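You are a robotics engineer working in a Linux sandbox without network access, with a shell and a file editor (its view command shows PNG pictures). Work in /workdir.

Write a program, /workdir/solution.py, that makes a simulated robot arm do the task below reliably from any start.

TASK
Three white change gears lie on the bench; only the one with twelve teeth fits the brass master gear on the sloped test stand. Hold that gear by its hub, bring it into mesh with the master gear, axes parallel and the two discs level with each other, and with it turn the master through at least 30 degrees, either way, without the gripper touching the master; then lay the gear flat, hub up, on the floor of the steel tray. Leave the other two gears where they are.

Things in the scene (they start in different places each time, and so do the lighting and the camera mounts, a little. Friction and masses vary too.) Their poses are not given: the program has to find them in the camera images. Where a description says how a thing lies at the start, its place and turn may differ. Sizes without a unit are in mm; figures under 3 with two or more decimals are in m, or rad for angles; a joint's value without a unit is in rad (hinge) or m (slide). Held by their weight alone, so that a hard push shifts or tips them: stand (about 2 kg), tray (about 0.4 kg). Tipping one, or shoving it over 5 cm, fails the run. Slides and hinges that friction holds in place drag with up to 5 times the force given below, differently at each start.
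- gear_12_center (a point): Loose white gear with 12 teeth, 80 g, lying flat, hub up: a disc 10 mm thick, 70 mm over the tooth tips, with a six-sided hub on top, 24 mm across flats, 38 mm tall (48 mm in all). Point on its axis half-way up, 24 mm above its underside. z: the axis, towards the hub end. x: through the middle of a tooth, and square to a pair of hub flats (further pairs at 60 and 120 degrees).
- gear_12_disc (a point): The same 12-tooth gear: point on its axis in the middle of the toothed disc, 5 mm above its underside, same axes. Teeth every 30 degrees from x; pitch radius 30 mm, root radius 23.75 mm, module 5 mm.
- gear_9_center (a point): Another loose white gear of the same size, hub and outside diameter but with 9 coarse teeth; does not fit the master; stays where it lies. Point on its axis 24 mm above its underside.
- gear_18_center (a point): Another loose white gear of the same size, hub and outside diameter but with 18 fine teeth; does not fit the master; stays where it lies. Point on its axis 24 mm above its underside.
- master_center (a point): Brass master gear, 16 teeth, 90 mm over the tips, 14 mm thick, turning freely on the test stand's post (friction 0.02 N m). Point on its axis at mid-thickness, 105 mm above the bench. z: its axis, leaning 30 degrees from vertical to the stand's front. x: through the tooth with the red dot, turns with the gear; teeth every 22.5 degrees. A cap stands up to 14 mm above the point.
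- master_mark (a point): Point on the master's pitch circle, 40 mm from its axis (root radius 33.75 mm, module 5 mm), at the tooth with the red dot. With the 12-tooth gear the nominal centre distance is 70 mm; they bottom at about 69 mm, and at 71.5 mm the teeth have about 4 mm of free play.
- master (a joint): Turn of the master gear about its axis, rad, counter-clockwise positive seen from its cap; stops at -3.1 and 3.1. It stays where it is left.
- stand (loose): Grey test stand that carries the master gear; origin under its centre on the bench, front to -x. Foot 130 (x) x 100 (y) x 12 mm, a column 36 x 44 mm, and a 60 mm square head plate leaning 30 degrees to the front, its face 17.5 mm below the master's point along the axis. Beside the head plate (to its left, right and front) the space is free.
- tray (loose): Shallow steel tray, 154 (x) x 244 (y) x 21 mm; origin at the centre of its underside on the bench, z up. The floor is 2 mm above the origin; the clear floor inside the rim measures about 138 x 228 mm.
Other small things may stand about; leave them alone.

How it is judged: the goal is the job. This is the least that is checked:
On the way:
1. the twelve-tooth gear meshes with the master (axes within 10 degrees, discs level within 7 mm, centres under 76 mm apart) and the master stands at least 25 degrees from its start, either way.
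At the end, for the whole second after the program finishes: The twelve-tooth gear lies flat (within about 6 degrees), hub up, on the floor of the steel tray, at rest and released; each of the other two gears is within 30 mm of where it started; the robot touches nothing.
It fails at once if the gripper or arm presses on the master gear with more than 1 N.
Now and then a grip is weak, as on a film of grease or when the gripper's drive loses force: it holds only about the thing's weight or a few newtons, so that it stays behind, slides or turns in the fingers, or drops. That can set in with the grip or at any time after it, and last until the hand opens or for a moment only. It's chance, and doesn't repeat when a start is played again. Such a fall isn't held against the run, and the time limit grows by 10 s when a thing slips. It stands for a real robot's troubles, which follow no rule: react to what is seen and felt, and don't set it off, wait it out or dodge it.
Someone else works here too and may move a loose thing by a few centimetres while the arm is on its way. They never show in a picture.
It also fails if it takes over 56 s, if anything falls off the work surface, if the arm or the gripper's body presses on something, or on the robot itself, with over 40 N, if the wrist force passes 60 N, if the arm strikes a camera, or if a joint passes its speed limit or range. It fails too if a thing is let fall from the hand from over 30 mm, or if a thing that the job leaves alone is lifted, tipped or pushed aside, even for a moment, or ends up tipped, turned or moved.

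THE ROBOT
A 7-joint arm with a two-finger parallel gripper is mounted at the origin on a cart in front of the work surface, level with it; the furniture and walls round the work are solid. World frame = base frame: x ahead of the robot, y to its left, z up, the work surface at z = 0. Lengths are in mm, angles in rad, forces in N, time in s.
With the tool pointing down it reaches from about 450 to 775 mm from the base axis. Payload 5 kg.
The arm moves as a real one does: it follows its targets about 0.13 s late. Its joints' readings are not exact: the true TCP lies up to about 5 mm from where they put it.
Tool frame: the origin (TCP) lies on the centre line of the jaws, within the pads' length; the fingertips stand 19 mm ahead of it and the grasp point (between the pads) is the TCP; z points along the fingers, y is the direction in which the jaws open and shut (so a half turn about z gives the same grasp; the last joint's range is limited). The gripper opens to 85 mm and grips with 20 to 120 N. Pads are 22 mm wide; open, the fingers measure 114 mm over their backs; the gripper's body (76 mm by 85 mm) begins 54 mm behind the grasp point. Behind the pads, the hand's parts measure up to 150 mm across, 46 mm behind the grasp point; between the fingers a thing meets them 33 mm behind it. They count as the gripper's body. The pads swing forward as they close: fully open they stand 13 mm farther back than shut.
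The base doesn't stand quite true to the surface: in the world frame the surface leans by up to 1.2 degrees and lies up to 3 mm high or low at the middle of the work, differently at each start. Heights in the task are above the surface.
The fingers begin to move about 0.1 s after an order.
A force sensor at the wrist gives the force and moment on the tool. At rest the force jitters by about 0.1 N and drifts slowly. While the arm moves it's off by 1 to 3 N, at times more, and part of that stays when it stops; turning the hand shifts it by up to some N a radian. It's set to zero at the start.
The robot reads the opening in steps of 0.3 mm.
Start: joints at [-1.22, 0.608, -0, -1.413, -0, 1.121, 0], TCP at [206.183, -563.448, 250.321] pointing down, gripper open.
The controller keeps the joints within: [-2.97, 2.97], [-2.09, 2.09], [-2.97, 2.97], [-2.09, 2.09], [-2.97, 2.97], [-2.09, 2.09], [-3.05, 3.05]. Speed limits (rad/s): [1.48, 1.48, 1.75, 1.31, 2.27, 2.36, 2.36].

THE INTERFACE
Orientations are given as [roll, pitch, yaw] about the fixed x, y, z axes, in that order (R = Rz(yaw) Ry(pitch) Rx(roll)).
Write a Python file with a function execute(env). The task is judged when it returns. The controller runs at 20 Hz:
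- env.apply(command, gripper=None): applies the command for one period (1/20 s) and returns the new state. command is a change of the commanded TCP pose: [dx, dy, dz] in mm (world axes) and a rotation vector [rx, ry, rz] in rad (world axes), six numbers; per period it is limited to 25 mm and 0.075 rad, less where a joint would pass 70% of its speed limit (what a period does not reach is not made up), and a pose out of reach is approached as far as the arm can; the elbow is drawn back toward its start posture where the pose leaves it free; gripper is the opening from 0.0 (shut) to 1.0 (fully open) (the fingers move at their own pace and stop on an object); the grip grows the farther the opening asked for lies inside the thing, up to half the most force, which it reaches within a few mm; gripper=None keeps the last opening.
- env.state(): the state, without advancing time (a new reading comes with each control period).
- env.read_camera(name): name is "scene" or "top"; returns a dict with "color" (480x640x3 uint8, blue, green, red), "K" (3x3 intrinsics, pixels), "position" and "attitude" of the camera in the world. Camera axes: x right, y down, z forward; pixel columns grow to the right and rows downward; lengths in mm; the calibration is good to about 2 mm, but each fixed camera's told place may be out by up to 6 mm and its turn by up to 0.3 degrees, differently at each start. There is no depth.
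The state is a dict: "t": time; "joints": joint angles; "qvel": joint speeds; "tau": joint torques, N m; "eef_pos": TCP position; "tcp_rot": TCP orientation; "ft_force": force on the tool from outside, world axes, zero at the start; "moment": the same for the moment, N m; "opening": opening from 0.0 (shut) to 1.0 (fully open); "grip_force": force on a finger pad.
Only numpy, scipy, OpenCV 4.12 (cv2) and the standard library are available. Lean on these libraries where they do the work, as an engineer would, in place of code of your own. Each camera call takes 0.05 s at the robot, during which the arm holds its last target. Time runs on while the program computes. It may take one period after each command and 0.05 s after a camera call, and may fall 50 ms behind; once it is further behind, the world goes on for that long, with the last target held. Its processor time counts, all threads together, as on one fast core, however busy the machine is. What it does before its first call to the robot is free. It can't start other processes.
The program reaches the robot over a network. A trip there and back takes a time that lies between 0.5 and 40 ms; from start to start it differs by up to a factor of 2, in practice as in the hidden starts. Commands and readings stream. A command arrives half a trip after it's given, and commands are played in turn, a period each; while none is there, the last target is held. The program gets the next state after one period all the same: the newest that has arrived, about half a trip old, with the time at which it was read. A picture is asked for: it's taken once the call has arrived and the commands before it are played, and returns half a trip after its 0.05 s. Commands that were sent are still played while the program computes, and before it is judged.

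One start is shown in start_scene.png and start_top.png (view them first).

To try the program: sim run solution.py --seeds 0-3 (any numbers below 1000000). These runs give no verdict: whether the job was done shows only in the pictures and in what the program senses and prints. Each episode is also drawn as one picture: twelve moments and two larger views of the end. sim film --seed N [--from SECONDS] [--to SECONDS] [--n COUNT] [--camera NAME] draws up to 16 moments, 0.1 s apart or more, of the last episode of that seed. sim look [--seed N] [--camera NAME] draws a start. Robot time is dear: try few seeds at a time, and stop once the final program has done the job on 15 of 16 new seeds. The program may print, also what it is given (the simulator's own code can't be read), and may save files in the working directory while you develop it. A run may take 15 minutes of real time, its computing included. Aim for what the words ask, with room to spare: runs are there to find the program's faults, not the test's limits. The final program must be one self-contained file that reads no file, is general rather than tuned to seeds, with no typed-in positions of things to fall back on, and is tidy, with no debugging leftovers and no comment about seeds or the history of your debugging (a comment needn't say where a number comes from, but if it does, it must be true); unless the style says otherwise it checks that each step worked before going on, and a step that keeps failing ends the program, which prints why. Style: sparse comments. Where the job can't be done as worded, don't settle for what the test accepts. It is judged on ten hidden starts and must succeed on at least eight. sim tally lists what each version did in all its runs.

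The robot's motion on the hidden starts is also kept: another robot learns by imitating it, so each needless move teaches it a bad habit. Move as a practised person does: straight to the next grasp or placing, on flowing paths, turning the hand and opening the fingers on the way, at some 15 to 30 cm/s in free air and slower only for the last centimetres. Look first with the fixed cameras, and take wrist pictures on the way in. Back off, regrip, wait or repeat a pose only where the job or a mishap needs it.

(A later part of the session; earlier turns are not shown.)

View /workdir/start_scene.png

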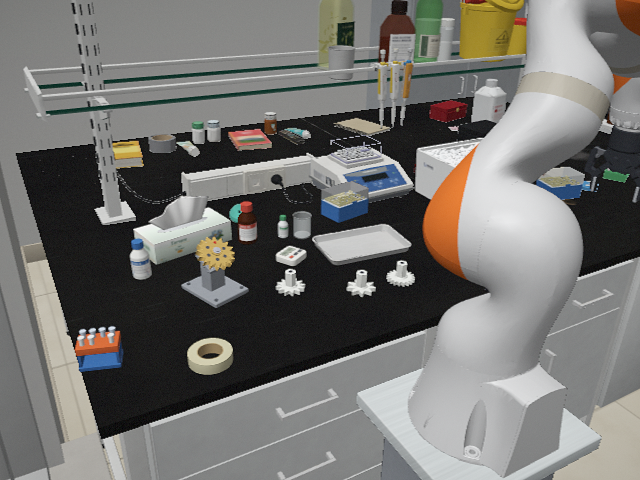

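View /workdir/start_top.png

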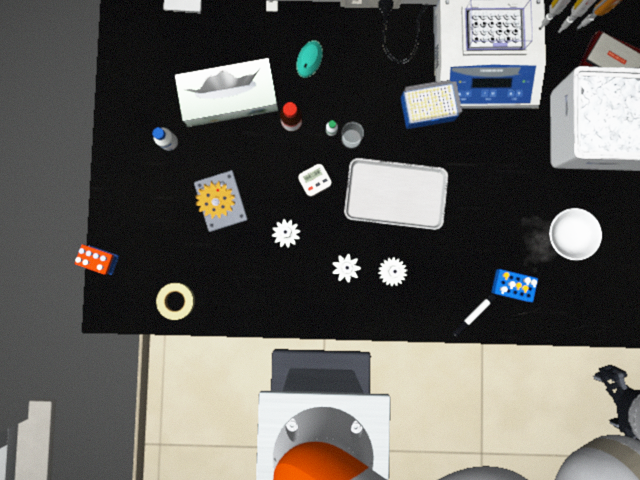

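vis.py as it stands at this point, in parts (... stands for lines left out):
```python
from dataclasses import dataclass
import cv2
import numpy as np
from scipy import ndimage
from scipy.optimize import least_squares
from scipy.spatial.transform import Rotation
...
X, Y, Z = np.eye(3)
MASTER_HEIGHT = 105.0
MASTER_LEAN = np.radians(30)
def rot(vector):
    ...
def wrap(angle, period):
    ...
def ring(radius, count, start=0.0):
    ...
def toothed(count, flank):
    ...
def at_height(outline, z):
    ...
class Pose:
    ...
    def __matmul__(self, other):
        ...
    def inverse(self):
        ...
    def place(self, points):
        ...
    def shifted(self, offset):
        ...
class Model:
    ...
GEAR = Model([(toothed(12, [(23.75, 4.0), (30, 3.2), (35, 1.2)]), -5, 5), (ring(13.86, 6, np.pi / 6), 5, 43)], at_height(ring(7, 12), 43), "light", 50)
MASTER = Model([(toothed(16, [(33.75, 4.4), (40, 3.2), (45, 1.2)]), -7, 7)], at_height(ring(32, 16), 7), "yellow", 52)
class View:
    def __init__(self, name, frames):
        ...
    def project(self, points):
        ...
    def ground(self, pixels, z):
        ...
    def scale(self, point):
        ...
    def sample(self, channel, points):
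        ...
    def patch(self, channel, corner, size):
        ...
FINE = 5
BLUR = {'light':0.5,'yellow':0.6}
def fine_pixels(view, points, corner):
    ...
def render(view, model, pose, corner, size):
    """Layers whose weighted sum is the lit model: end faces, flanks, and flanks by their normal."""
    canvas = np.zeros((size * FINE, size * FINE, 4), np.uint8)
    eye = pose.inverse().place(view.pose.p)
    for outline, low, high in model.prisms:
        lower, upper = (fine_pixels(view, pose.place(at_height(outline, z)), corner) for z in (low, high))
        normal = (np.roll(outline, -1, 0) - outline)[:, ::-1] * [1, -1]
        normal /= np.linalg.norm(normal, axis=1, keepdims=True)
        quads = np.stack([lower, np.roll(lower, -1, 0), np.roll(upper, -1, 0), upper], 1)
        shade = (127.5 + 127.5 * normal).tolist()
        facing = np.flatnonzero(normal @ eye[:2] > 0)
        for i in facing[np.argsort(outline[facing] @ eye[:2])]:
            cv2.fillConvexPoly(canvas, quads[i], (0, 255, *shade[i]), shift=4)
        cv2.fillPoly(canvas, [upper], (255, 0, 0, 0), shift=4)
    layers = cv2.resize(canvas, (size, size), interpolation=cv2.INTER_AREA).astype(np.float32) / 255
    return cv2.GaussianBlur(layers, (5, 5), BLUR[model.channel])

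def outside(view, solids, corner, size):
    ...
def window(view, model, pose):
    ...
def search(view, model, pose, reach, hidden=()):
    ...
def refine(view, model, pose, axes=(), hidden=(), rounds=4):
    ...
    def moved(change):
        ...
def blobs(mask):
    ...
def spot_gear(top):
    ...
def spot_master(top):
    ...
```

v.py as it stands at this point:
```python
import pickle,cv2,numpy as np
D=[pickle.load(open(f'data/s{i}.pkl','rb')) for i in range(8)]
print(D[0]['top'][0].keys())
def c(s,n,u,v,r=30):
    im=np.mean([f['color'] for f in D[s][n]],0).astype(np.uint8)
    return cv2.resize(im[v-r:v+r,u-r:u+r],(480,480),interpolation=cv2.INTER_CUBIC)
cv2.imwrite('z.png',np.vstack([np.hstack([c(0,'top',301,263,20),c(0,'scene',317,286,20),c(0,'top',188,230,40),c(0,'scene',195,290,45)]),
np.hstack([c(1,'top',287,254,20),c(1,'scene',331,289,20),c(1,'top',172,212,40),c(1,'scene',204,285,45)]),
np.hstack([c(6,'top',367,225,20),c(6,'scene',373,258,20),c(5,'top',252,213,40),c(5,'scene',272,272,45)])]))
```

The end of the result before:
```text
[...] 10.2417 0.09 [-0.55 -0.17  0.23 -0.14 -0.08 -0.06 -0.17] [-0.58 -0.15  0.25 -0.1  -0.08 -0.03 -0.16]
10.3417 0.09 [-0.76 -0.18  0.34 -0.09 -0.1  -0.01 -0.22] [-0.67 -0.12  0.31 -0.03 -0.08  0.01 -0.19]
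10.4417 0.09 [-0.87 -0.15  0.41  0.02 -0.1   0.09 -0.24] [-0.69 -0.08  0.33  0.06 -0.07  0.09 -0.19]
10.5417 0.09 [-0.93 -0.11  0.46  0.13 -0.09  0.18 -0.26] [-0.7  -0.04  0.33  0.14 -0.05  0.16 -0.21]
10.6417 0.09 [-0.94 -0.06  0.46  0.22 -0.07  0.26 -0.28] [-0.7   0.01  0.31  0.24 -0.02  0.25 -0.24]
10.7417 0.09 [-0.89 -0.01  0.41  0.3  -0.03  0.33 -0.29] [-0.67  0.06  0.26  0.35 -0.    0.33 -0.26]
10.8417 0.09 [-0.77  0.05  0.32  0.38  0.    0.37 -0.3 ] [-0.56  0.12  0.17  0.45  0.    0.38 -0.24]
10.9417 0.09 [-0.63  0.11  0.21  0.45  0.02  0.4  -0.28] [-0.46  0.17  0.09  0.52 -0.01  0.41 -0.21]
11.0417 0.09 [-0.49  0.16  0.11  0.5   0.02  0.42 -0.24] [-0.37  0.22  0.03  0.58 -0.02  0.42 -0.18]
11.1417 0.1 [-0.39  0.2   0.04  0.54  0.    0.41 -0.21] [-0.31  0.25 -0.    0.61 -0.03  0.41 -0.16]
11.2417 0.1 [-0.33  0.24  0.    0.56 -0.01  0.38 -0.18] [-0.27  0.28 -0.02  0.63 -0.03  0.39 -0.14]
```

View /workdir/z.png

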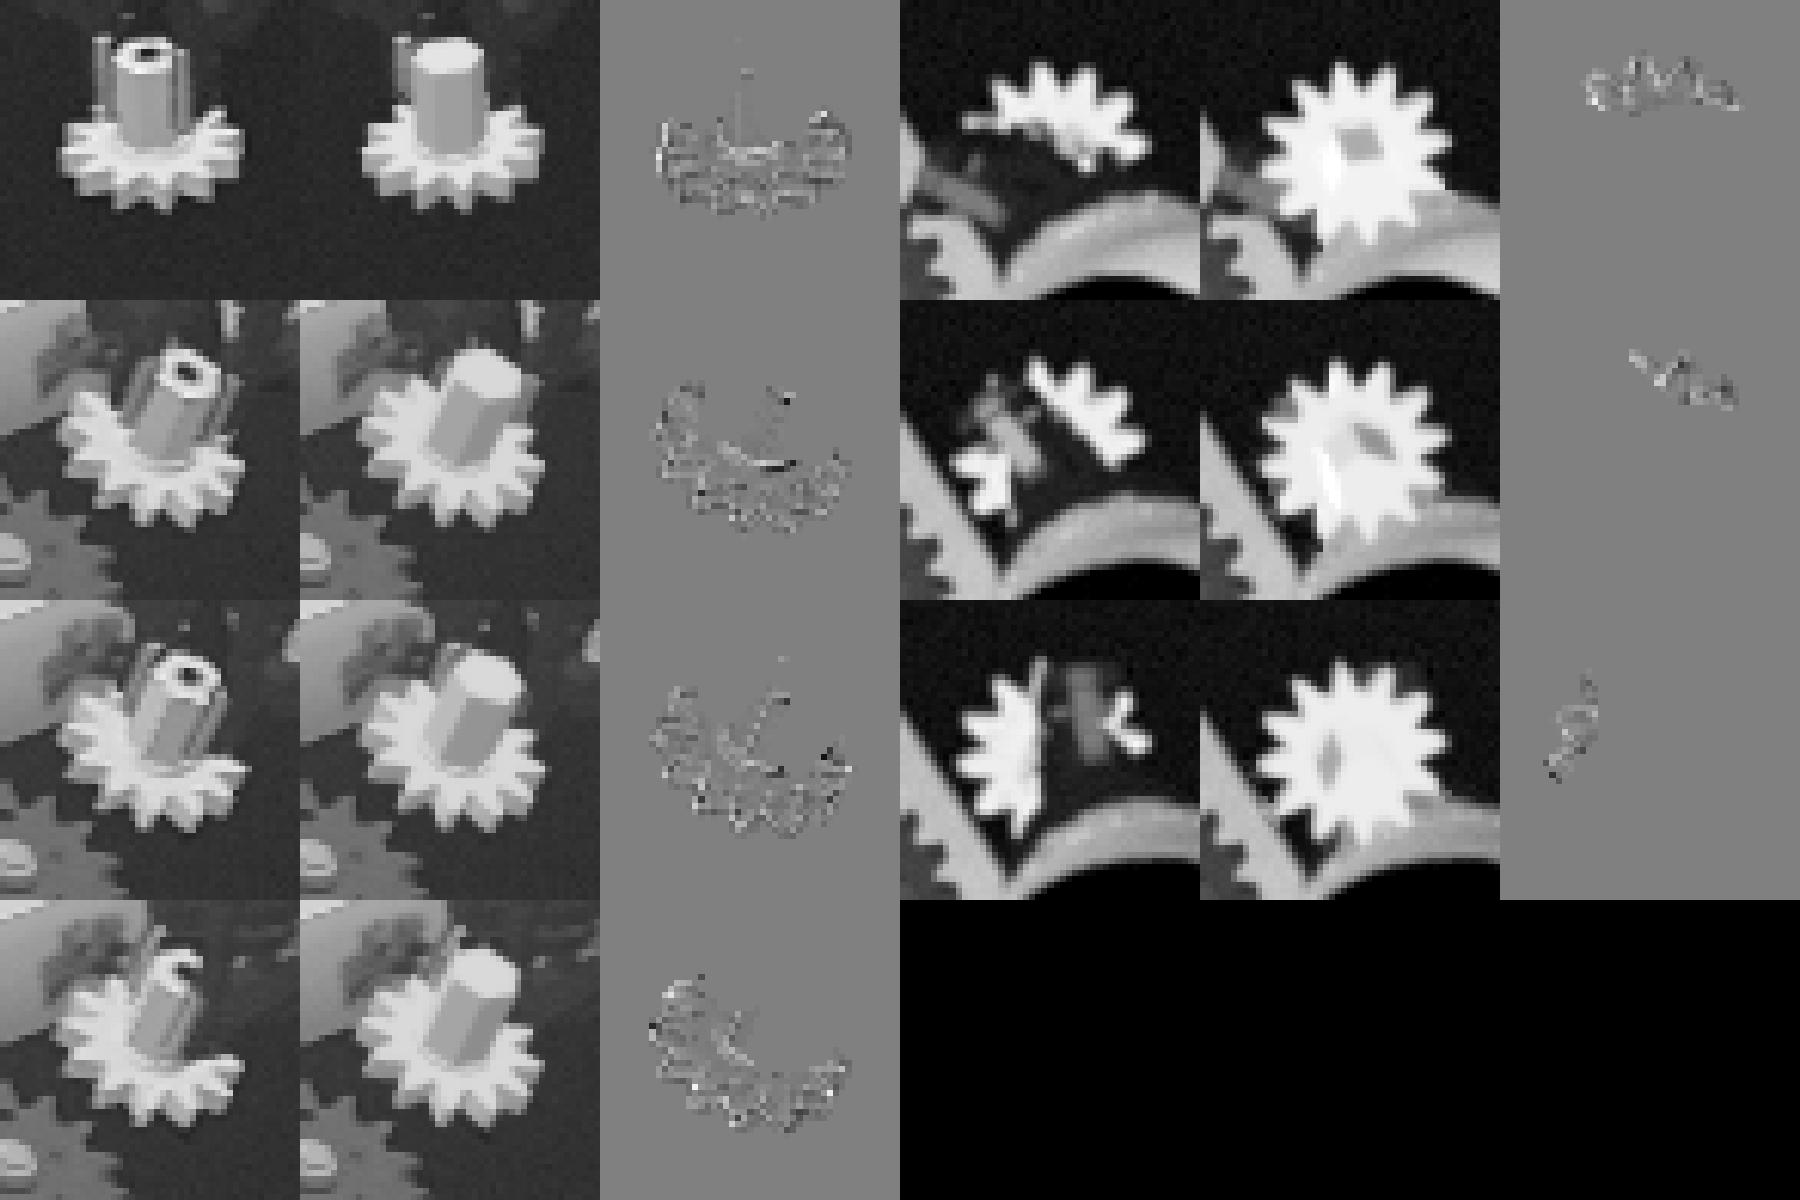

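```bash
cd /workdir; cat > solution.py <<'E'
"""Pick the twelve-tooth gear, turn the master gear with it, and lay it in the tray.

Shape models are fitted to the two fixed cameras' pictures. A Kalman filter joins the
sightings and so also estimates the errors of cameras, bench and arm. Units: mm, rad, N, s.
"""
from dataclasses import dataclass

import cv2
import numpy as np
from numpy.linalg import norm
from scipy import ndimage
from scipy.interpolate import BSpline, interp1d
from scipy.optimize import approx_fprime
from scipy.spatial.transform import Rotation

cv2.setNumThreads(1)

X, Y, Z = np.eye(3)
PERIOD = 0.05

JOINT_AXES = [Z, Y, Z, -Y, Z, Y, Z]
LINKS = [360, 0, 420, 0, 400, 0, 280.3]
JOINT_SPEEDS = np.array([1.48, 1.48, 1.75, 1.31, 2.27, 2.36, 2.36])
NEAREST_WRIST = 430  # from the shoulder; any nearer and the elbow is close to its stop
FULL_OPENING = 85

HUB_WIDTH = 24
DISC_HEIGHT = 5
GRIP_DEPTH = 37  # from the TCP to the middle of the disc
MASTER_HEIGHT = 105
MASTER_LEAN = np.radians(30)
TRAY_FLOOR = 2
CARRY_HEIGHT = 140

MESH_DISTANCE = 71.2
STAND_OFF = 93
WIND_UP = np.radians(30)
GEAR_TURN = np.radians(66)
ENOUGH_TURN = np.radians(33)


class Mishap(Exception):
    """A step went wrong and can be tried again."""


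class Failure(Exception):
    """The job cannot go on."""


# ---------------------------------------------------------------- geometry

def rot(vector):
    return Rotation.from_rotvec(vector).as_matrix()


def rotvec(matrix):
    return Rotation.from_matrix(matrix).as_rotvec()


def unit(vector):
    return vector / norm(vector, axis=-1, keepdims=True)


def angle_between(a, b):
    return np.arccos(np.clip(a @ b, -1, 1))


def ring(radius, count, start=0.0):
    angle = start + np.arange(count) * 2 * np.pi / count
    return radius * np.c_[np.cos(angle), np.sin(angle)]


def at_height(outline, z):
    return np.c_[outline, np.full(len(outline), z)]


def toothed(count, flank):
    radius, half_width = np.array(flank).T
    half = half_width / radius
    corners = zip(np.r_[radius, radius[::-1]], np.r_[-half, half[::-1]])
    return np.stack([ring(r, count, a) for r, a in corners], axis=1).reshape(-1, 2)


def rounded_box(x, y, radius):
    arcs = ring(radius, 16, np.pi / 16)
    return arcs + np.sign(arcs) * [x / 2 - radius, y / 2 - radius]


@dataclass
class Pose:
    p: np.ndarray
    R: np.ndarray

    def __matmul__(self, other):
        return Pose(self.place(other.p), self.R @ other.R)

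    @property
    def axis(self):
        return self.R[:, 2]

    def inverse(self):
        return Pose(-self.R.T @ self.p, self.R.T)

    def place(self, points):
        return points @ self.R.T + self.p

    def shifted(self, offset):
        return Pose(self.p + offset, self.R)

    def spun(self, angle):
        return Pose(self.p, self.R @ rot(Z * angle))


# The gear's orientation in the tool frame with two hub flats against the pads.
SQUARE_GRIP = rot(X * np.pi) @ rot(Z * np.pi / 6)


def wrist_distance(tcp):
    return norm(tcp.p - LINKS[-1] * tcp.axis - LINKS[0] * Z)


def hand_solids(opening):
    """Convex point sets, in the tool frame, that enclose the fingers and the gripper's body."""
    gap = opening / 2
    pad = [(13, gap - 2, gap + 11, 21), (13, gap - 2, gap + 17, -20)]
    links = [(20, gap - 2, gap + 26, -17), (22, 0, 62 + gap / 3, -46), (22, 0, 66, -100)]
    fingers = [np.array([(sign * x, side * y, z) for x, *ys, z in part for y in ys for sign in (-1, 1)])
               for part in (pad, links) for side in (-1, 1)]
    return fingers + [np.r_[at_height(ring(46, 12), -54), at_height(ring(56, 12), -150)]]


# ---------------------------------------------------------------- vision

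@dataclass
class Model:
    prisms: list  # (outline, bottom, top), lowest first
    channel: str
    radius: float
    teeth: int = 1
    unmodelled: tuple = ()


GEAR = Model([(toothed(12, [(23.75, 5.0), (30, 3.4), (35, 1.2)]), -5, 5),
              (ring(15.5, 12), 5, 6.5),
              (ring(13.86, 6, np.pi / 6), 6.5, 43)],
             "light", 50, 12, (at_height(ring(7, 12), 43),))
MASTER = Model([(toothed(16, [(33.75, 5.4), (40, 3.2), (45, 1.2)]), -7, 7)],
               "yellow", 52, 16, (at_height(ring(32, 16), 7),))
TRAY = Model([(rounded_box(144, 234, 16), 0, 16), (rounded_box(154, 244, 20), 16, 21)], "light", 150)

SUPERSAMPLE = 5
LENS_BLUR = {"scene": 0.4, "top": 0.55}
GOOD_MATCH = 0.7


class View:
    def __init__(self, name, frame, tcp, robot):
        self.name, self.tcp, self.robot = name, tcp, robot
        self.K = np.array(frame["K"])
        self.pose = Pose(np.array(frame["position"]), Rotation.from_euler("xyz", frame["attitude"]).as_matrix())
        blue, green, red = cv2.split(frame["color"].astype(np.float32))
        warm = np.minimum(red, green)
        self.channels = {"light": np.minimum(warm, blue), "yellow": warm - blue, "red": red - green}

    def project(self, points):
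        scaled = (points - self.pose.p) @ self.pose.R @ self.K.T
        return scaled[..., :2] / scaled[..., 2:]

    def ground(self, pixels, z):
        rays = np.insert(np.asarray(pixels, float), 2, 1, axis=-1) @ (self.pose.R @ np.linalg.inv(self.K)).T
        return self.pose.p + rays * (z - self.pose.p[2]) / rays[..., 2:]

    def scale(self, point):
        return self.K[0, 0] / ((point - self.pose.p) @ self.pose.axis)

    def sample(self, channel, points):
        return ndimage.map_coordinates(self.channels[channel], self.project(points).T[::-1], order=1)


class Window:
    """The square of a view round a model's expected pose."""

    def __init__(self, view, model, pose):
        self.view, self.model = view, model
        self.centre = np.round(view.project(pose.p))
        self.half = int(model.radius * view.scale(pose.p)) + 3
        self.size = 2 * self.half + 1

    def image(self, margin=0):
        size = self.size + 2 * margin
        return cv2.getRectSubPix(self.view.channels[self.model.channel], (size, size), tuple(self.centre))

    def vertices(self, points, zoom=1):
        pixels = self.view.project(points) - self.centre + self.half
        return np.round(((pixels + 0.5) * zoom - 0.5) * 16).astype(np.int32)

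    def usable(self, pose):
        mask = np.ones((self.size, self.size), np.uint8)
        for solid in self.view.robot + [pose.place(part) for part in self.model.unmodelled]:
            cv2.fillConvexPoly(mask, cv2.convexHull(self.vertices(solid)), 0, shift=4)
        return mask > 0

    def render(self, pose):
        """Layers whose weighted sum is the lit model: end faces, flanks, and flanks by their normal."""
        canvas = np.zeros((self.size * SUPERSAMPLE, self.size * SUPERSAMPLE, 4), np.uint8)
        eye = pose.inverse().place(self.view.pose.p)[:2]
        for outline, *ends in self.model.prisms:
            lower, upper = (self.vertices(pose.place(at_height(outline, z)), SUPERSAMPLE) for z in ends)
            normals = unit((np.roll(outline, -1, 0) - outline)[:, ::-1] * [1, -1])
            flanks = np.stack([lower, np.roll(lower, -1, 0), np.roll(upper, -1, 0), upper], axis=1)
            shades = (127.5 + 127.5 * normals).tolist()
            facing = np.flatnonzero(normals @ eye > 0)
            for i in facing[np.argsort(outline[facing] @ eye)]:
                cv2.fillConvexPoly(canvas, flanks[i], (0, 255, *shades[i]), shift=4)
            cv2.fillPoly(canvas, [upper], (255, 0, 0, 0), shift=4)
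        layers = cv2.resize(canvas, (self.size, self.size), interpolation=cv2.INTER_AREA)
        return cv2.GaussianBlur(layers.astype(np.float32) / 255, (5, 5), LENS_BLUR[self.view.name])


def search(view, model, pose, reach):
    """Slide the model level by up to `reach`; returns the best correlation and its pose."""
    window = Window(view, model, pose)
    template = window.render(pose) @ np.float32([1, 0.7, 0, 0])
    region = ndimage.binary_dilation(template > 0.1, iterations=2)
    mask = region & window.usable(pose)
    if (template[mask] > 0.5).sum() < 40:
        return 0.0, pose
    margin = int(reach * view.scale(pose.p)) + 1
    scores = cv2.matchTemplate(window.image(margin), template, cv2.TM_CCOEFF_NORMED, mask=mask.astype(np.float32))
    places = view.ground(view.project(pose.p) + np.indices(scores.shape).T - margin, pose.p[2])
    scores[~np.isfinite(scores) | (norm(places - pose.p, axis=-1) > reach)] = -1
    best = np.unravel_index(scores.argmax(), scores.shape)
    return scores[best], Pose(places[best], pose.R)


def best_match(view, model, poses, reach):
    score, pose = max((search(view, model, pose, reach) for pose in poses), key=lambda match: match[0])
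    return pose if score > GOOD_MATCH else None


def refine(view, model, pose, axes=(), rounds=4):
    """Fit the shift across the view, the spin and turns about `axes`; returns the misfit and the pose."""
    window = Window(view, model, pose)
    image = window.image()
    axes = np.reshape(axes, (-1, 3))
    steps = np.array([0.8, 0.8, 0.025] + [0.04] * len(axes))

    def changed(change):
        turn = change[3:] @ axes
        moved = Pose(pose.p + view.pose.R[:, :2] @ change[:2], rot(turn) @ pose.R)
        return moved.spun(change[2] - turn @ pose.axis)

    for remaining in range(rounds, -1, -1):
        layers = window.render(pose)
        cover = layers[..., 0] + layers[..., 1]
        near = ndimage.binary_dilation(cover > 0.1)
        behind = image[tuple(ndimage.distance_transform_edt(near, return_distances=False, return_indices=True))]
        used = near & window.usable(pose)
        if used.sum() < 20:
            return 1.0, pose
        basis, target = layers[used], (image - (1 - cover) * behind)[used]
        level = max(np.percentile(target, 90), 20)
        weight = np.ones(len(target))
        for _ in range(3):
            shades = np.linalg.lstsq(basis * weight[:, None], target * weight, rcond=1e-2)[0]
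            error = target - basis @ shades
            weight = 1 / np.hypot(1, error / (0.12 * level))
        if not remaining:
            return np.mean(1 - weight ** 2), pose
        changes = [window.render(changed(step))[used] - basis for step in np.diag(steps)]
        slopes = [change @ shades - change[:, :2].sum(1) * behind[used] for change in changes]
        system = np.column_stack(slopes + [basis * level]) * weight[:, None]
        update = np.linalg.lstsq(system, error * weight, rcond=1e-3)[0][:len(steps)]
        pose = changed(np.clip(update, -3, 3) * steps)


def locate(view, model, poses, reach, axes=()):
    pose = best_match(view, model, poses, reach)
    return pose and refine(view, model, pose, axes, rounds=4 + 2 * len(axes))[1]


def tooth_phases(model, pose):
    return [pose.spun(k * np.pi / 2 / model.teeth) for k in (0, 1, -1, 2)]


def align_to_flats(view, gear):
    """Only every second tooth is square to the hub's flats."""
    return min((refine(view, GEAR, gear.spun(a), rounds=2) for a in (0, np.pi / 6)), key=lambda fit: fit[0])[1]


def align_to_dot(view, master):
    redness = sum(view.sample("red", master.place(at_height(ring(r, 16), 7))) for r in (24, 26, 28, 30))
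    return master.spun(redness.argmax() * np.pi / 8)


def rectangles(view, mask, z):
    """Yields each large blob's outline and its bounding rectangle's pose (x along it), length and width."""
    for contour in cv2.findContours(mask.astype(np.uint8), cv2.RETR_LIST, cv2.CHAIN_APPROX_NONE)[0]:
        if len(contour) > 100:
            centre, (a, b), angle = cv2.minAreaRect(view.ground(contour[:, 0], z)[:, :2].astype(np.float32))
            pose = Pose(np.r_[centre, 0], rot(Z * np.radians(angle + 90 * (a < b))))
            yield contour, pose, max(a, b), min(a, b)


def spot_gear(top):
    """The place where the picture has the strongest twelve-fold pattern on a pitch circle."""
    light = top.channels["light"]
    radius = 30 * top.scale(top.ground(top.K[:2, 2], DISC_HEIGHT))
    v, u = np.mgrid[-16:17, -16:17]
    kernel = np.exp(-0.5 * (np.hypot(u, v) - radius) ** 2 + 12j * np.arctan2(v, u))
    strength = cv2.magnitude(cv2.filter2D(light, -1, kernel.real), cv2.filter2D(light, -1, kernel.imag))
    return Pose(top.ground(cv2.minMaxLoc(strength)[3], DISC_HEIGHT), np.eye(3))


def spot_master(top):
    """Brass on a foot-sized blob; returns a pose for each side of the foot that it may lean to."""
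    brass = top.channels["yellow"] > 40
    for contour, foot, length, _ in rectangles(top, (top.channels["light"] > 60) | (top.channels["yellow"] > 25), 12):
        if 115 < length < 160:
            inside = cv2.fillPoly(np.zeros(brass.shape, np.uint8), [contour], 1) > 0
            pixels = np.argwhere(brass & inside)[:, ::-1]
            if len(pixels) > 500:
                centre = top.ground(pixels.mean(0), MASTER_HEIGHT)
                return [Pose(centre, foot.spun(k * np.pi / 2).R @ rot(-Y * MASTER_LEAN)) for k in range(4)]
    raise Failure("the stand is not in sight")


def spot_tray(top):
    for _, pose, length, width in rectangles(top, top.channels["light"] > 70, 21):
        if abs(length - 244) < 12 and abs(width - 154) < 12:
            return pose.spun(np.pi / 2)
    return None


# ---------------------------------------------------------------- estimation

class Survey:
    """Kalman filter over the set-up's errors, the things' places and the gear's place in the hand."""

    CAMERA = [3, 3, 3, 0.0022, 0.0022, 0.0022]
    SPREADS = {"top": CAMERA, "scene": CAMERA, "bench": [2, 0.01, 0.01], "arm": [2, 2, 2],
               "grip": [15, 0.3, 15], "gear": [50, 50, 0.1], "master": [50, 50, 0.1]}

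    def __init__(self, middle):
        self.middle = middle[:2]
        ends = np.cumsum([len(spread) for spread in self.SPREADS.values()])
        self.slots = {name: slice(end - len(self.SPREADS[name]), end) for name, end in zip(self.SPREADS, ends)}
        self.mean = np.zeros(ends[-1])
        self.covariance = np.diag(np.concatenate(list(self.SPREADS.values())) ** 2)

    def __getitem__(self, name):
        return self.mean[self.slots[name]].copy()

    def loosen(self, name, spread):
        self.covariance[self.slots[name], self.slots[name]] += np.diag(np.square(spread))

    def restart(self, name, value):
        slot = self.slots[name]
        self.mean[slot] = value
        self.covariance[slot] = self.covariance[:, slot] = 0
        self.loosen(name, self.SPREADS[name])

    def on_bench(self, point):
        """World position of a point whose z is its height above the bench."""
        return point + Z * (self["bench"] @ np.r_[1, point[:2] - self.middle])

    def position(self, name, tcp=None):
        return tcp.place(self["grip"]) + self["arm"] if name == "grip" else self.on_bench(self[name])

    def apparent(self, view, point):
        """Where a world point seems to be under the view's told calibration."""
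        error = self[view.name]
        return point + error[:3] + np.cross(error[3:], point - view.pose.p)

    def update(self, residual, noise, may_move=None):
        def evaluate(mean):
            self.mean = mean
            return residual()

        prior = mean = self.mean
        for _ in range(2):
            slope = approx_fprime(mean, evaluate, 1e-6)
            surprise = evaluate(mean) + slope @ (prior - mean)
            scatter = noise ** 2 * np.eye(len(surprise))
            expected = slope @ self.covariance @ slope.T + scatter
            if may_move and surprise @ np.linalg.solve(expected, surprise) > 16:
                self.loosen(may_move, self.SPREADS[may_move])
                expected = slope @ self.covariance @ slope.T + scatter
            gain = self.covariance @ slope.T @ np.linalg.inv(expected)
            mean = prior - gain @ surprise
        self.mean = mean
        self.covariance -= gain @ expected @ gain.T

    def sight(self, view, name, seen, noise=0.25):
        pixel = view.project(seen.p)
        self.update(lambda: view.project(self.apparent(view, self.position(name, view.tcp))) - pixel, noise, name)


# ---------------------------------------------------------------- motion

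class Path:
    """A timed curve from start to goal that rounds the via points; the hand turns within the share `turn` of it."""

    def __init__(self, start, goal, via=(), turn=(0, 1), speed=280, end_speed=25, easing=4):
        points = np.array([start.p, *via, goal.p])
        degree = min(2, len(points) - 1)
        knots = np.r_[[0] * degree, np.linspace(0, 1, len(points) - degree + 1), [1] * degree]
        curve = BSpline(knots, points, degree)((1 - np.cos(np.linspace(0, np.pi, 300))) / 2)
        steps = norm(np.diff(curve, axis=0), axis=1) + 1e-6
        along = np.r_[0, np.cumsum(steps)]
        self.left = along[-1] - along
        self.start, self.swing = start, rotvec(goal.R @ start.R.T)
        share = np.interp(along / along[-1], turn, (0, 1))
        share = share ** 2 * (3 - 2 * share)

        wrists = curve - LINKS[-1] * rot(np.outer(share, self.swing)) @ start.axis - LINKS[0] * Z
        nearest = min(NEAREST_WRIST, wrist_distance(start), wrist_distance(goal))
        curve += unit(wrists * [1, 1, 0]) * np.maximum(nearest - norm(wrists, axis=1), 0)[:, None]

        pace = np.minimum(np.sqrt(1200 * (along[1:] - steps / 2)), end_speed + easing * self.left[1:])
        turned = (share[1:] + share[:-1]) / 2 * norm(self.swing)
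        turn_rate = np.clip(np.sqrt(8 * np.minimum(turned, norm(self.swing) - turned).clip(0)), 0.05, 0.9)
        spans = np.maximum(steps / np.minimum(pace, speed), np.diff(share) * norm(self.swing) / turn_rate)
        self.times = np.r_[0, np.cumsum(spans)]
        self.table = interp1d(self.times, np.c_[curve, share], axis=0)
        self.clock = 0.0

    def pose(self, ahead=0.0):
        row = self.table(min(self.clock + ahead, self.times[-1]))
        return Pose(row[:3], rot(self.swing * row[3]) @ self.start.R)

    def remaining(self):
        return np.interp(self.clock, self.times, self.left)


def joint_frames(joints):
    """Origins of the joints followed by the TCP, and the joints' axes."""
    R, origins, axes = np.eye(3), [np.zeros(3)], []
    for axis, link, angle in zip(JOINT_AXES, LINKS, joints):
        axes.append(R @ axis)
        R = R @ rot(axis * angle)
        origins.append(origins[-1] + link * R[:, 2])
    return np.array(origins), np.array(axes)


class Arm:
    def __init__(self, env):
        self.env = env
        self.state = env.state()
        self.target = self.tcp
        self.command = np.zeros(6)

    @property
    def tcp(self):
        return Pose(np.array(self.state["eef_pos"]), Rotation.from_euler("xyz", self.state["tcp_rot"]).as_matrix())

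    @property
    def force(self):
        return np.array(self.state["ft_force"])

    @property
    def opening(self):
        return self.state["opening"] * FULL_OPENING

    def change_to(self, pose):
        return np.r_[pose.p - self.target.p, rotvec(pose.R @ self.target.R.T)]

    def step(self, pose=None, opening=None):
        pose = pose or self.target
        self.command = self.change_to(pose)
        self.state = self.env.apply(self.command, gripper=None if opening is None else opening / FULL_OPENING)
        self.target = pose

    def follow(self, path, short_by=0.0, opening=None, until=None):
        """Go along the path, slower where a joint would be too fast; True if `until` stopped it."""
        while path.remaining() > short_by:
            origins, axes = joint_frames(np.array(self.state["joints"]) + 0.15 * np.array(self.state["qvel"]))
            jacobian = np.c_[np.cross(axes, origins[-1] - origins[:-1]), axes].T
            rates = np.linalg.pinv(jacobian) @ self.change_to(path.pose(PERIOD)) / PERIOD
            path.clock += PERIOD / np.clip(np.max(np.abs(rates) / (0.52 * JOINT_SPEEDS)), 1, 5)
            self.step(path.pose(), opening)
            if until and until():
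                return True
        return False

    def brake(self):
        command = self.command
        for share in (0.7, 0.4, 0.15):
            self.step(Pose(self.target.p + share * command[:3], rot(share * command[3:]) @ self.target.R))

    def yield_to_contact(self):
        """Take back the distance by which the target has run ahead of the arm."""
        touch = self.tcp
        lead = touch.p - self.target.p
        self.step(touch.shifted(lead))
        self.step(touch.shifted(0.2 * lead))

    def settle(self):
        for _ in range(10):
            if norm(self.change_to(self.tcp) * [1, 1, 1, 100, 100, 100]) < 0.6:
                return
            self.step()
        self.target = self.tcp

    def grip(self):
        for _ in range(20):
            before = self.opening
            self.step(opening=0)
            if self.opening < 32 and before - self.opening < 0.5:
                return

    def release(self, opening):
        for _ in range(20):
            self.step(opening=opening)
            if self.opening > HUB_WIDTH + 10:
                return
        raise Failure("the fingers do not open")

    def solids(self):
        """Convex point sets that enclose the robot."""
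        base, shoulder, _, elbow, _, wrist, _, _ = joint_frames(self.state["joints"])[0]
        ball = np.vstack([at_height(ring(np.cos(a), 10), np.sin(a)) for a in np.linspace(-1.3, 1.3, 5)])
        chain = [base + 125 * ball, shoulder + 135 * ball, elbow + 120 * ball, wrist + 100 * ball,
                 self.tcp.place(at_height(ring(58, 12), -150))]
        limbs = [np.r_[a, b] for a, b in zip(chain, chain[1:])]
        return limbs + [self.tcp.place(solid) for solid in hand_solids(self.opening)]

    def look(self, name):
        before = self.tcp
        frame = self.env.read_camera(name)
        self.state = self.env.state()
        return View(name, frame, Pose((before.p + self.tcp.p) / 2, self.tcp.R), self.solids())


# ---------------------------------------------------------------- the job

class Job:
    def __init__(self, env):
        self.arm = Arm(env)
        self.holding = self.slipped = self.turned = False
        self.opening = 64

        top, scene = self.arm.look("top"), self.arm.look("scene")
        gear = locate(top, GEAR, tooth_phases(GEAR, spot_gear(top)), 5)
        leanings = [phase for pose in spot_master(top) for phase in tooth_phases(MASTER, pose)]
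        master = best_match(scene, MASTER, leanings, 50)
        self.tray = spot_tray(top)
        if not (gear and master and self.tray):
            raise Failure("the twelve-tooth gear, the master or the tray is not in sight")

        self.survey = Survey((gear.p + master.p + self.tray.p) / 3)
        self.survey.restart("gear", np.r_[gear.p[:2], DISC_HEIGHT])
        self.survey.restart("master", leanings[0].p)
        self.attitudes = {"gear": gear.R, "master": master.R, "grip": SQUARE_GRIP}
        self.gear_camera = "top"
        for view in (top, scene):
            self.see_master(view)
            if self.see_gear(view):
                self.gear_camera = view.name
        self.see_tray(top)
        self.home = self.survey["gear"]

    def run(self):
        for _ in range(6):
            try:
                if not self.holding:
                    self.pick()
                if not self.turned:
                    self.mesh_and_turn()
                self.lay_in_tray()
                return
            except Mishap as mishap:
                print(f"{self.arm.state['t']:.1f} s: {mishap}")
                if self.recover():
                    return
        raise Failure("too many mishaps")

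    # What is where

    def pose(self, name):
        return Pose(self.survey.position(name), self.attitudes[name])

    def held(self, tcp):
        return Pose(self.survey.position("grip", tcp), tcp.R @ self.attitudes["grip"])

    def hand_for(self, gear):
        return gear.shifted(-self.survey["arm"]) @ Pose(self.survey["grip"], self.attitudes["grip"]).inverse()

    def expected(self, view, pose):
        return Pose(self.survey.apparent(view, pose.p), pose.R)

    def look(self, name):
        view = self.arm.look(name)
        view.robot = [self.survey.apparent(view, solid + self.survey["arm"]) for solid in view.robot]
        return view

    def see_gear(self, view):
        seen = locate(view, GEAR, tooth_phases(GEAR, self.expected(view, self.pose("gear"))), 60)
        if seen:
            seen = align_to_flats(view, seen)
            self.attitudes["gear"] = seen.R
            self.survey.sight(view, "gear", seen)
        return seen is not None

    def see_master(self, view):
        expected = self.expected(view, self.pose("master"))
        seen = locate(view, MASTER, tooth_phases(MASTER, expected), 70)
        if seen:
            before = self.survey["master"]
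            self.survey.sight(view, "master", seen)
            if view.name == "scene":
                if norm(self.survey["master"] - before) > 12:
                    seen = refine(view, MASTER, seen, [Z], rounds=6)[1]
                self.attitudes["master"] = align_to_dot(view, seen).R
        return seen is not None

    def see_tray(self, view):
        seen = spot_tray(view) if view.name == "top" else best_match(view, TRAY, [self.expected(view, self.tray)], 70)
        if seen:
            floor = self.survey.on_bench(seen.p * [1, 1, 0])
            bias = self.survey.apparent(view, floor) - floor
            self.tray = Pose(view.ground(view.project(seen.p), floor[2] + bias[2]) - bias, seen.R)

    def see_held(self, view):
        expected = self.expected(view, self.held(view.tcp))
        jaws = view.tcp.R[:, 1]
        if view.name == "top":
            seen = locate(view, GEAR, [expected], 7)
        else:
            swings = [Pose(expected.p, rot(jaws * angle) @ expected.R) for angle in (0, -0.25, 0.25)]
            seen = locate(view, GEAR, swings, 40, [jaws])
            if seen and angle_between(seen.axis, expected.axis) > np.radians(3):
                swing = np.arcsin(np.cross(expected.axis, seen.axis) @ jaws)
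                self.attitudes["grip"] = rot(Y * swing) @ self.attitudes["grip"]
                self.survey.loosen("grip", [5, 0, 5])
        if seen:
            self.survey.sight(view, "grip", seen, 0.4 if view.name == "top" else 0.25)
        return seen is not None

    def see_mesh(self):
        self.arm.settle()
        scene, top = self.look("scene"), self.look("top")
        self.watch_grip()
        if not self.see_master(scene):
            raise Failure("the master is out of sight")
        if not self.see_held(scene):
            self.slipped = True
            raise Mishap("the gear is not where the hand should hold it")
        self.see_held(top)
        self.see_tray(top)

    # Checks

    def watch_hold(self):
        if self.arm.opening < HUB_WIDTH - 4:
            self.holding = False
            raise Mishap("the gear has left the hand")
        self.slipped |= self.arm.state["grip_force"] < 15

    def watch_grip(self):
        self.watch_hold()
        if self.slipped:
            raise Mishap("the grip has gone weak")

    def check_seat(self):
        aside, _, depth = self.survey["grip"]
        if angle_between(self.attitudes["grip"][:, 2], -Z) > np.radians(10) or abs(aside) > 13 or not 30 < depth < 48:
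            self.slipped = True
            raise Mishap("the gear sits badly in the fingers")

    def in_mesh(self):
        gear = self.pose("master").inverse() @ self.held(self.arm.tcp)
        return norm(gear.p[:2]) < 74.5 and abs(gear.p[2]) < 4.5 and angle_between(gear.axis, Z) < np.radians(7)

    def in_tray(self):
        gear = self.tray.inverse() @ self.pose("gear")
        return np.all(np.abs(gear.p[:2]) < [38, 83]) and angle_between(gear.axis, Z) < np.radians(5)

    # Planning

    def way_out(self):
        """Via points that take the hand clear of the bench and the master."""
        here = self.arm.target
        away = here.place(GRIP_DEPTH * Z) - self.survey.position("master")
        if norm(away[:2]) < 100:
            first = here.p + 35 * unit(away - (away @ here.axis) * here.axis) - 12 * here.axis
        else:
            first = here.p - np.clip(100 - here.p[2], 1, 30) * here.axis
        return [first, np.r_[first[:2], CARRY_HEIGHT]] if first[2] < CARRY_HEIGHT - 25 else [first]

    def master_clearance(self, tcp):
        points = np.vstack([tcp.place(solid - back * Z) for solid in hand_solids(self.opening) for back in (0, 20, 40)])
        local = self.pose("master").inverse().place(points)
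        return norm(np.maximum(np.c_[norm(local[:, :2], axis=1) - 45, np.abs(local[:, 2]) - 10], 0), axis=1).min()

    def grasp_pose(self):
        """Square on the hub with the least turn of the hand; leaning only to clear the master or to reach."""
        gear = self.pose("gear").shifted(-self.survey["arm"])
        close = norm(gear.p - self.arm.target.p) < 150
        wanted = self.arm.target.R if close or self.turned else self.meshing(self.mesh_side(), 0).R @ SQUARE_GRIP.T
        for leans in ([0], [-0.3, 0.3], [-0.55, 0.55], [-0.8, 0.8]):
            grasps = [Pose(gear.place(GRIP_DEPTH * Z), gear.spun(k * np.pi / 3).R @ SQUARE_GRIP.T @ rot(Y * lean))
                      for k in range(6) for lean in leans]
            for grasp in sorted(grasps, key=lambda g: -np.trace(g.R.T @ wanted))[:len(grasps) // 2]:
                if self.master_clearance(grasp) > 4 and 414 < wrist_distance(grasp) < 800:
                    return grasp
        raise Failure("the gear lies where the hand cannot get at it")

    def meshing(self, side, distance, turn=0.0):
        """The gear beside the master; with no turn, a tooth points at the master's axis."""
        master = self.pose("master")
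        hand = np.column_stack([side, np.cross(side, master.axis), -master.axis])
        return Pose(master.p + distance * side, hand @ SQUARE_GRIP).spun(WIND_UP - turn)

    def mesh_side(self, near=None):
        """Direction of a tooth gap: level on the master's right, or as little up the slope as the elbow allows."""
        master = self.pose("master")
        if near is None:
            right = unit(np.cross(Z, master.axis))
            for angle in np.radians(np.arange(0, 71, 5)):
                near = rot(master.axis * angle) @ right
                hand = self.meshing(near, STAND_OFF) @ Pose(GRIP_DEPTH * Z, SQUARE_GRIP.T)
                if wrist_distance(hand) > NEAREST_WRIST + 20:
                    break
        return max(at_height(ring(1, 16, np.pi / 16), 0) @ master.R.T, key=lambda gap: gap @ near)

    def path_to_grasp(self):
        here, grasp = self.arm.target, self.grasp_pose()
        aside = norm(np.cross(here.p - grasp.p, grasp.axis))
        above = grasp.place(-40 * Z)
        if aside < 8:
            return grasp, Path(here, grasp, turn=(0, 0.7))
        if aside < 80:
            level = max(here.p[2], above[2] + 15)
            via = [np.r_[here.p[:2], level], grasp.place(-55 * Z), above]
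        else:
            via = [grasp.place(-130 * Z), above]
        return grasp, Path(here, grasp, via, turn=(0, 0.7))

    def path_to_stand(self, side):
        goal = self.hand_for(self.meshing(side, STAND_OFF))
        lead_in = goal.p + 30 * side - 15 * goal.axis
        if self.arm.target.p[2] > 100:
            return Path(self.arm.target, goal, [lead_in])
        return Path(self.arm.target, goal, self.way_out() + [lead_in], turn=(0.2, 0.95))

    def path_to_rest(self, spot, margin):
        """To `margin` above the spot, with the gear upright."""
        here = self.arm.target
        gear = self.held(here)
        upright = Rotation.align_vectors([Z], [gear.axis])[0].as_matrix() @ gear.R
        rest = Pose(self.survey.on_bench(spot) + margin * Z, upright)
        goals = [self.hand_for(rest.spun(angle)) for angle in (0, -0.6, 0.6, -1.2, 1.2, -1.8, 1.8)]
        goal = next((goal for goal in goals if wrist_distance(goal) > 414), goals[0])
        aside = norm((goal.p - here.p)[:2])
        if aside < 8:
            via = []
        elif aside < 70:
            via = [np.r_[goal.p[:2], max(here.p[2], goal.p[2] + 30)], goal.p + 20 * Z]
        else:
            via = self.way_out() + [np.r_[goal.p[:2], CARRY_HEIGHT], goal.p + 25 * Z]
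        return Path(here, goal, via, turn=(0.1, 0.75), end_speed=10)

    # Steps

    def pick(self):
        arm = self.arm
        grasp, path = self.path_to_grasp()
        arm.follow(path, short_by=50 if self.gear_camera == "scene" else 250, opening=self.opening)
        before = self.pose("gear")
        if self.see_gear(self.look(self.gear_camera)):
            change = before.inverse() @ self.pose("gear")
            if norm(change.p) > 2.5 or np.cos(12 * rotvec(change.R)[2]) < 0.5:
                grasp, path = self.path_to_grasp()
        free = arm.force
        if arm.follow(path, opening=self.opening, until=lambda: norm(arm.force - free) > 10):
            arm.yield_to_contact()
            raise Mishap("the fingers met something on the way to the hub")
        arm.grip()
        if HUB_WIDTH + 1.3 < arm.opening < HUB_WIDTH + 5:
            print("gripped across the hub's corners; turning to the flats")
            arm.release(self.opening)
            arm.follow(Path(arm.target, grasp.spun(np.pi / 6)))
            arm.grip()
        self.opening = 52
        if abs(arm.opening - HUB_WIDTH) > 2.5:
            raise Mishap("the fingers missed the hub")

        self.holding, self.slipped = True, False
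        scene = self.look("scene")
        tcp, gear = scene.tcp, self.pose("gear")
        self.attitudes["grip"] = rot(-Y * np.arcsin(gear.axis @ tcp.R[:, 0])) @ SQUARE_GRIP
        self.survey.restart("grip", GRIP_DEPTH * Z)
        # Closing moves the gear along the jaws only.
        self.survey.update(lambda: (self.held(tcp).p - self.survey.position("gear")) @ tcp.R[:, ::2], 0.5)
        self.see_held(scene)
        self.survey.loosen("arm", [1.2, 1.2, 1.2])
        self.watch_grip()

    def mesh_and_turn(self):
        arm = self.arm
        self.check_seat()
        side, before = self.mesh_side(), self.survey["master"]
        path = self.path_to_stand(side)
        arm.follow(path, short_by=70, until=self.watch_grip)
        self.see_master(self.look("scene"))
        if norm(self.survey["master"] - before) > 4:
            side = self.mesh_side()
            path = self.path_to_stand(side)
        arm.follow(path, until=self.watch_grip)
        self.see_mesh()
        self.check_seat()

        side, start, free = self.mesh_side(side), self.attitudes["master"], arm.force

        def drive(turn, via=()):
            def jammed():
                self.watch_grip()
                return norm(arm.force - free) > 8

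            goal = self.hand_for(self.meshing(side, MESH_DISTANCE, turn))
            if arm.follow(Path(arm.target, goal, via, (0, 1 if turn else 0.5), end_speed=12, easing=2), until=jammed):
                arm.yield_to_contact()
                raise Mishap("the teeth jam")

        drive(0, [self.hand_for(self.meshing(side, distance)).p for distance in (87, 80)])
        done = 0
        for turn in (GEAR_TURN, 1.3 * GEAR_TURN):
            drive(turn, [self.hand_for(self.meshing(side, MESH_DISTANCE, (done + turn) / 2)).p])
            done = turn
            self.see_mesh()
            if not self.in_mesh():
                self.slipped = True
                raise Mishap("the gear has slipped out of mesh")
            angle = rotvec(start.T @ self.attitudes["master"])[2]
            if angle > ENOUGH_TURN:
                print(f"master turned through {np.degrees(angle):.0f} degrees")
                self.turned = True
                return
        raise Mishap("the master did not follow the gear")

    def set_down(self, path):
        """Finish the path, creep down until the gear bears, and let go."""
        arm = self.arm
        arm.follow(path, short_by=30, until=self.watch_hold)
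        free = arm.force

        def bears():
            self.watch_hold()
            return (arm.force - free)[2] > 4

        # After a slip the gear may hang low, and may slide back up the pads without bearing.
        end = path.pose(np.inf)
        rest = Path(arm.target, end, speed=15) if self.slipped else path
        landed = (arm.follow(rest, until=bears)
                  or arm.follow(Path(end, end.shifted((-9 if self.slipped else -17) * Z), speed=9), until=bears))
        if landed:
            arm.yield_to_contact()
        gear = self.held(arm.tcp)
        arm.release(self.opening)
        self.holding = False
        self.survey.restart("gear", np.r_[gear.p[:2], DISC_HEIGHT])
        self.attitudes["gear"] = gear.R
        return landed

    def lay_in_tray(self):
        def spot():
            towards = np.sign(self.tray.inverse().place(self.survey["master"])[1])
            return np.r_[self.tray.place(25 * towards * Y)[:2], TRAY_FLOOR + DISC_HEIGHT]

        arm, before = self.arm, spot()
        path = self.path_to_rest(before, 7)
        arm.follow(path, short_by=65, until=self.watch_hold)
        self.see_tray(self.look("scene"))
        if norm(spot() - before) > 12:
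            path = self.path_to_rest(spot(), 7)
        landed = self.set_down(path)
        self.rise()
        if not (landed and self.in_tray()):
            raise Mishap("the gear was not felt to land on the tray's floor")

    def rise(self):
        here = self.arm.target
        self.arm.follow(Path(here, here.shifted(-55 * here.axis), easing=8))

    # Recovery

    def recover(self):
        """Get ready for another try; True if the job turns out to be done."""
        arm = self.arm
        arm.brake()
        if self.holding:
            if self.turned or not self.slipped:
                return False
            try:
                self.set_down(self.path_to_rest(self.home, 5))
            except Mishap as mishap:
                print(mishap)
                arm.brake()
        arm.release(self.opening)
        arm.settle()
        before = self.survey["gear"]
        if not self.turned and self.see_gear(self.look("scene")) and norm(self.survey["gear"] - before) < 20:
            return False
        self.find_gear()
        return self.turned and self.in_tray()

    def find_gear(self):
        """Swing the arm out of the cameras' way and find the gear wherever it has come to rest."""
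        arm = self.arm
        here = arm.target
        level = Rotation.align_vectors([-Z], [here.axis])[0].as_matrix() @ here.R
        for swing in np.array([-0.6, 0.6]) * np.sign(here.p[1] + 60):
            aside = rot(Z * swing) @ (520 * unit(here.p * [1, 1, 0]) + 220 * Z)
            arm.follow(Path(arm.target, Pose(aside, level), self.way_out(), turn=(0.2, 1), easing=8))
            top, scene = self.look("top"), self.look("scene")
            above = locate(top, GEAR, tooth_phases(GEAR, spot_gear(top)), 5)
            if not above:
                continue
            tilts = [Pose(above.p, rot(tilt) @ above.R) for tilt in [0 * Z, *at_height(ring(0.22, 6), 0)]]
            seen = locate(scene, GEAR, tilts, 55, [X, Y])
            if not seen:
                continue
            self.survey.restart("gear", np.r_[above.p[:2], DISC_HEIGHT])
            self.survey.loosen("gear", [0, 0, 20])
            self.survey.sight(top, "gear", above)
            self.survey.sight(scene, "gear", seen)
            self.attitudes["gear"] = align_to_flats(scene, seen).R
            return
        raise Failure("the gear cannot be found standing hub up")


def execute(env):
    try:
        Job(env).run()
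        print("done: the gear lies in the tray")
    except Failure as failure:
        print(f"stopped: {failure}")
E
cat > dbg.py <<'E'

np.set_printoptions(precision=2,suppress=True,linewidth=170)
_names={id(GEAR):'g',id(MASTER):'m',id(TRAY):'t'}
_bm=best_match
def best_match(view, model, poses, reach):
    score, pose = max((search(view, model, pose, reach) for pose in poses), key=lambda match: match[0])
    print(f'[{view.name[0]}{_names[id(model)]} {score:.2f} {norm(pose.p-poses[0].p):.0f}]',end='')
    return pose if score > GOOD_MATCH else None
def align_to_flats(view, gear):
    f=sorted((refine(view, GEAR, gear.spun(a), rounds=2) for a in (0, np.pi / 6)), key=lambda fit: fit[0]); print(f'(hex {f[0][0]:.3f} {f[1][0]:.3f})',end=''); return f[0][1]
_sm=Job.see_mesh
def _see(self):
    _sm(self); g=self.pose("master").inverse() @ self.held(self.arm.tcp)
    print('\n t %.1f dist %.1f level %.1f tilt %.1f'%(self.arm.state['t'],norm(g.p[:2]),g.p[2],np.degrees(angle_between(g.axis,Z))),'grip',self.survey['grip'],'arm',self.survey['arm'],'q',self.arm.state['joints'])
Job.see_mesh=_see
_sd=Job.set_down
def _set(self,path):
    r=_sd(self,path); print('\n landed',r,(self.arm.tcp.p-path.pose(np.inf).p)); return r
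Job.set_down=_set
E
cat > off.py <<'E'
import pickle,time
exec(open('solution.py').read()+open('dbg.py').read())
class E:
    def __init__(s,d): s.d=d
    def state(s): return s.d['state']
    def read_camera(s,n): return s.d[n][0]
for i in range(8):
    t=time.process_time(); j=Job(E(pickle.load(open(f'data/s{i}.pkl','rb')))); g,p=j.path_to_grasp(); s=j.mesh_side()
    print('\n',i,round(time.process_time()-t,2),j.survey['gear'],j.survey['master'],j.tray.p,s,wrist_distance(j.meshing(s,71)@Pose(GRIP_DEPTH * Z, SQUARE_GRIP.T)),p.times[-1],np.degrees(np.arctan2(g.R[1,0],g.R[0,0])),np.degrees(np.arctan2(-j.attitudes['master'][2,1],j.attitudes['master'][2,0])))
E
python3 off.py
```

```text
[tg 0.95 0][sm 0.91 11][tm 0.95 0][tg 0.97 0](hex 0.262 0.262)[sm 0.91 9][sg 0.97 4](hex 0.117 0.144)
 0 0.25 [458.1  62.8   5. ] [531.17 323.74 105.  ] [ 638.58 -329.83   -3.22] [ 0.61 -0.79  0.04] 477.9330203801178 3.3834581209204635 -51.556547744807496 -51.81292786669561
[tg 0.94 0][sm 0.89 4][tm 0.91 0][tg 0.98 0](hex 0.220 0.221)[sm 0.88 4][sg 0.98 5](hex 0.121 0.144)
 1 0.24 [450.25  81.13   5.  ] [548.47 348.18 105.  ] [ 643.52 -206.65    1.74] [ 0.07 -1.    0.04] 482.49335168232415 3.4327804170434892 -72.2705911249171 -29.351426378468044
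[tg 0.95 0][sm 0.92 9][tm 0.95 0][tg 0.96 0](hex 0.277 0.277)[sm 0.93 9][sg 0.90 9](hex 0.159 0.213)
 2 0.25 [456.69  -8.84   4.99] [565.66 278.28 105.  ] [ 607.88 -179.83   -3.18] [ 0.49 -0.87 -0.09] 490.4157209668588 3.152814146709011 -28.610949871374494 0.7525237553200153
[tg 0.90 0][sm 0.86 6][tm 0.91 0][tg 0.96 0](hex 0.269 0.271)[sm 0.85 9][sg 0.96 4](hex 0.145 0.157)
 3 0.24 [404.76 145.77   5.  ] [507.48 361.96 105.  ] [ 552.37 -165.65   -1.94] [ 0.25 -0.97  0.07] 458.9702820416817 3.598820560921855 -35.1987176929334 64.54754415724736
[tg 0.90 0][sm 0.92 2][tm 0.95 0][tg 0.96 0](hex 0.237 0.241)[sm 0.93 2][sg 0.96 10](hex 0.134 0.151)
 4 0.24 [489.15 -49.91   5.  ] [598.46 310.14 105.  ] [ 669.01 -232.08    2.93] [ 0.68 -0.73  0.05] 546.7324500947708 3.073075684497638 -39.731441736924374 61.67806618128751
[tg 0.91 0][sm 0.95 6][tm 0.96 0][tg 0.96 0](hex 0.257 0.260)[sm 0.92 6][sg 0.94 0](hex 0.156 0.181)
 5 0.23 [432.     4.22   5.  ] [566.88 169.36 105.  ] [ 621.64 -198.18   -0.23] [ 0.32 -0.92  0.23] 449.4389238213088 3.1596969458827764 -63.22116886613015 61.69384734380211
[tg 0.95 0][sm 0.89 21][tm 0.94 0][tg 0.98 0](hex 0.210 0.210)[sm 0.90 22][sg 0.90 0](hex 0.146 0.172)
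 6 0.23 [ 539.16 -111.84    5.  ] [539.63 342.71 105.  ] [ 667.04 -247.25   -0.74] [-0.08 -0.99 -0.08] 458.0318045388734 2.9863693107473512 -88.19680838545895 -43.455629820038666
[tg 0.91 0][sm 0.88 5][tm 0.94 0][tg 0.96 0](hex 0.257 0.263)[sm 0.87 5][sg 0.95 10](hex 0.143 0.173)
 7 0.24 [516.28   2.65   4.99] [478.17 250.88 105.01] [ 524.46 -242.73   -3.89] [ 0.9  -0.36  0.26] 440.20819426302927 3.615626639147009 24.853708403757192 -46.828378763794994
```

```bash
cd /workdir; cat solution.py dbg.py rec.py > dev.py; time sim run dev.py --seeds 0,6,7
```

```text
seed 0: ran (16.01 s, 0.48 s of it while the program computed)
  peaks (forces smoothed over 0.04 s; joint_speed as a share of its limit): {'wrist_N': 18.58, 'joint_speed': 0.52}
  printed:
    [tg 0.95 0][sm 0.91 11][tm 0.95 0][tg 0.97 0](hex 0.262 0.262)[sm 0.91 9][sg 0.97 4](hex 0.117 0.143)[sg 0.98 0](hex 0.115 0.141)[sg 0.95 2][sm 0.96 0][sm 0.97 0][sg 0.92 2][tg 0.97 3]
     t 6.7 dist 95.5 level -0.9 tilt 0.0 grip [-4.55  0.08 36.01] arm [ 0.53 -3.51 -1.16] q [ 0.13  0.63  0.27 -1.87 -0.14  0.15  0.83]
    [sm 0.96 0][sg 0.89 0][tg 0.71 0]
     t 9.5 dist 72.0 level -0.5 tilt 0.0 grip [-3.75 -0.06 35.99] arm [ 0.82 -3.92 -1.61] q [ 0.32  0.61  0.09 -1.9   0.38  0.14  1.56]
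    master turned through 45 degrees
    [st 0.84 7]
     landed True [ 0.01 -0.04 -6.37]
    done: the gear lies in the tray
    rec 417121
seed 6: ran (18.95 s, 0.48 s of it while the program computed)
  peaks (forces smoothed over 0.04 s; joint_speed as a share of its limit): {'wrist_N': 14.73, 'joint_speed': 0.53}
  printed:
    [tg 0.95 0][sm 0.90 21][tm 0.94 0][tg 0.98 0](hex 0.210 0.210)[sm 0.90 22][sg 0.90 0](hex 0.144 0.172)[sg 0.91 0](hex 0.146 0.169)[sg 0.96 0]4.2 s: the grip has gone weak
    
     landed False [-0.   -0.   -8.96]
    [sg 0.97 0](hex 0.119 0.125)[sg 0.97 0](hex 0.120 0.126)[sg 0.97 0][sm 0.97 0][sm 0.97 0][sg 0.93 4][tg 0.98 0]
     t 9.4 dist 94.2 level 1.2 tilt 0.0 grip [ 0.48 -0.   37.05] arm [ 0.28 -0.88  0.35] q [ 0.92  0.62 -0.43 -2.   -0.19  0.11  1.95]
    [sm 0.89 2][sg 0.92 4][tg 0.90 0]
     t 12.2 dist 71.6 level 0.2 tilt 0.1 grip [-0.23 -0.02 37.22] arm [ 0.26 -1.1   0.59] q [ 1.04  0.67 -0.55 -1.96  0.27  0.15  2.71]
    master turned through 47 degrees
    [st 0.85 6]
     landed True [ 0.08  0.05 -6.9 ]
    done: the gear lies in the tray
    rec 420513
seed 7: ran (15.59 s, 0.49 s of it while the program computed)
  peaks (forces smoothed over 0.04 s; joint_speed as a share of its limit): {'wrist_N': 17.31, 'joint_speed': 0.46}
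  printed:
    [tg 0.91 0][sm 0.89 5][tm 0.94 0][tg 0.96 0](hex 0.257 0.263)[sm 0.87 4][sg 0.92 10](hex 0.141 0.169)[sg 0.97 0](hex 0.145 0.172)[sg 0.97 0][sm 0.97 0][sm 0.97 0][sg 0.90 5][tg 0.98 0]
     t 6.8 dist 94.8 level 3.2 tilt 0.0 grip [ 4.49  0.01 35.77] arm [-0.97 -2.24 -0.64] q [-0.03  0.55  0.36 -1.96  0.24  0.19 -0.17]
    [sm 0.94 0][sg 0.88 2][tg 0.98 0]
     t 9.7 dist 71.6 level 0.1 tilt 0.0 grip [ 6.29 -0.06 36.07] arm [-1.38 -2.28 -1.02] q [ 0.15  0.52  0.19 -2.    0.64  0.18  0.64]
    master turned through 44 degrees
    [st 0.87 0]
     landed True [ 0.07 -0.12 -6.  ]
    done: the gear lies in the tray
    rec 403633
seed 0 drawn, picture: /workdir/pics/film_13_0.png
seed 6 drawn, picture: /workdir/pics/film_13_6.png
seed 7 drawn, picture: /workdir/pics/film_13_7.png
3 run

real	0m30.831s
user	0m0.025s
sys	0m0.004s
```

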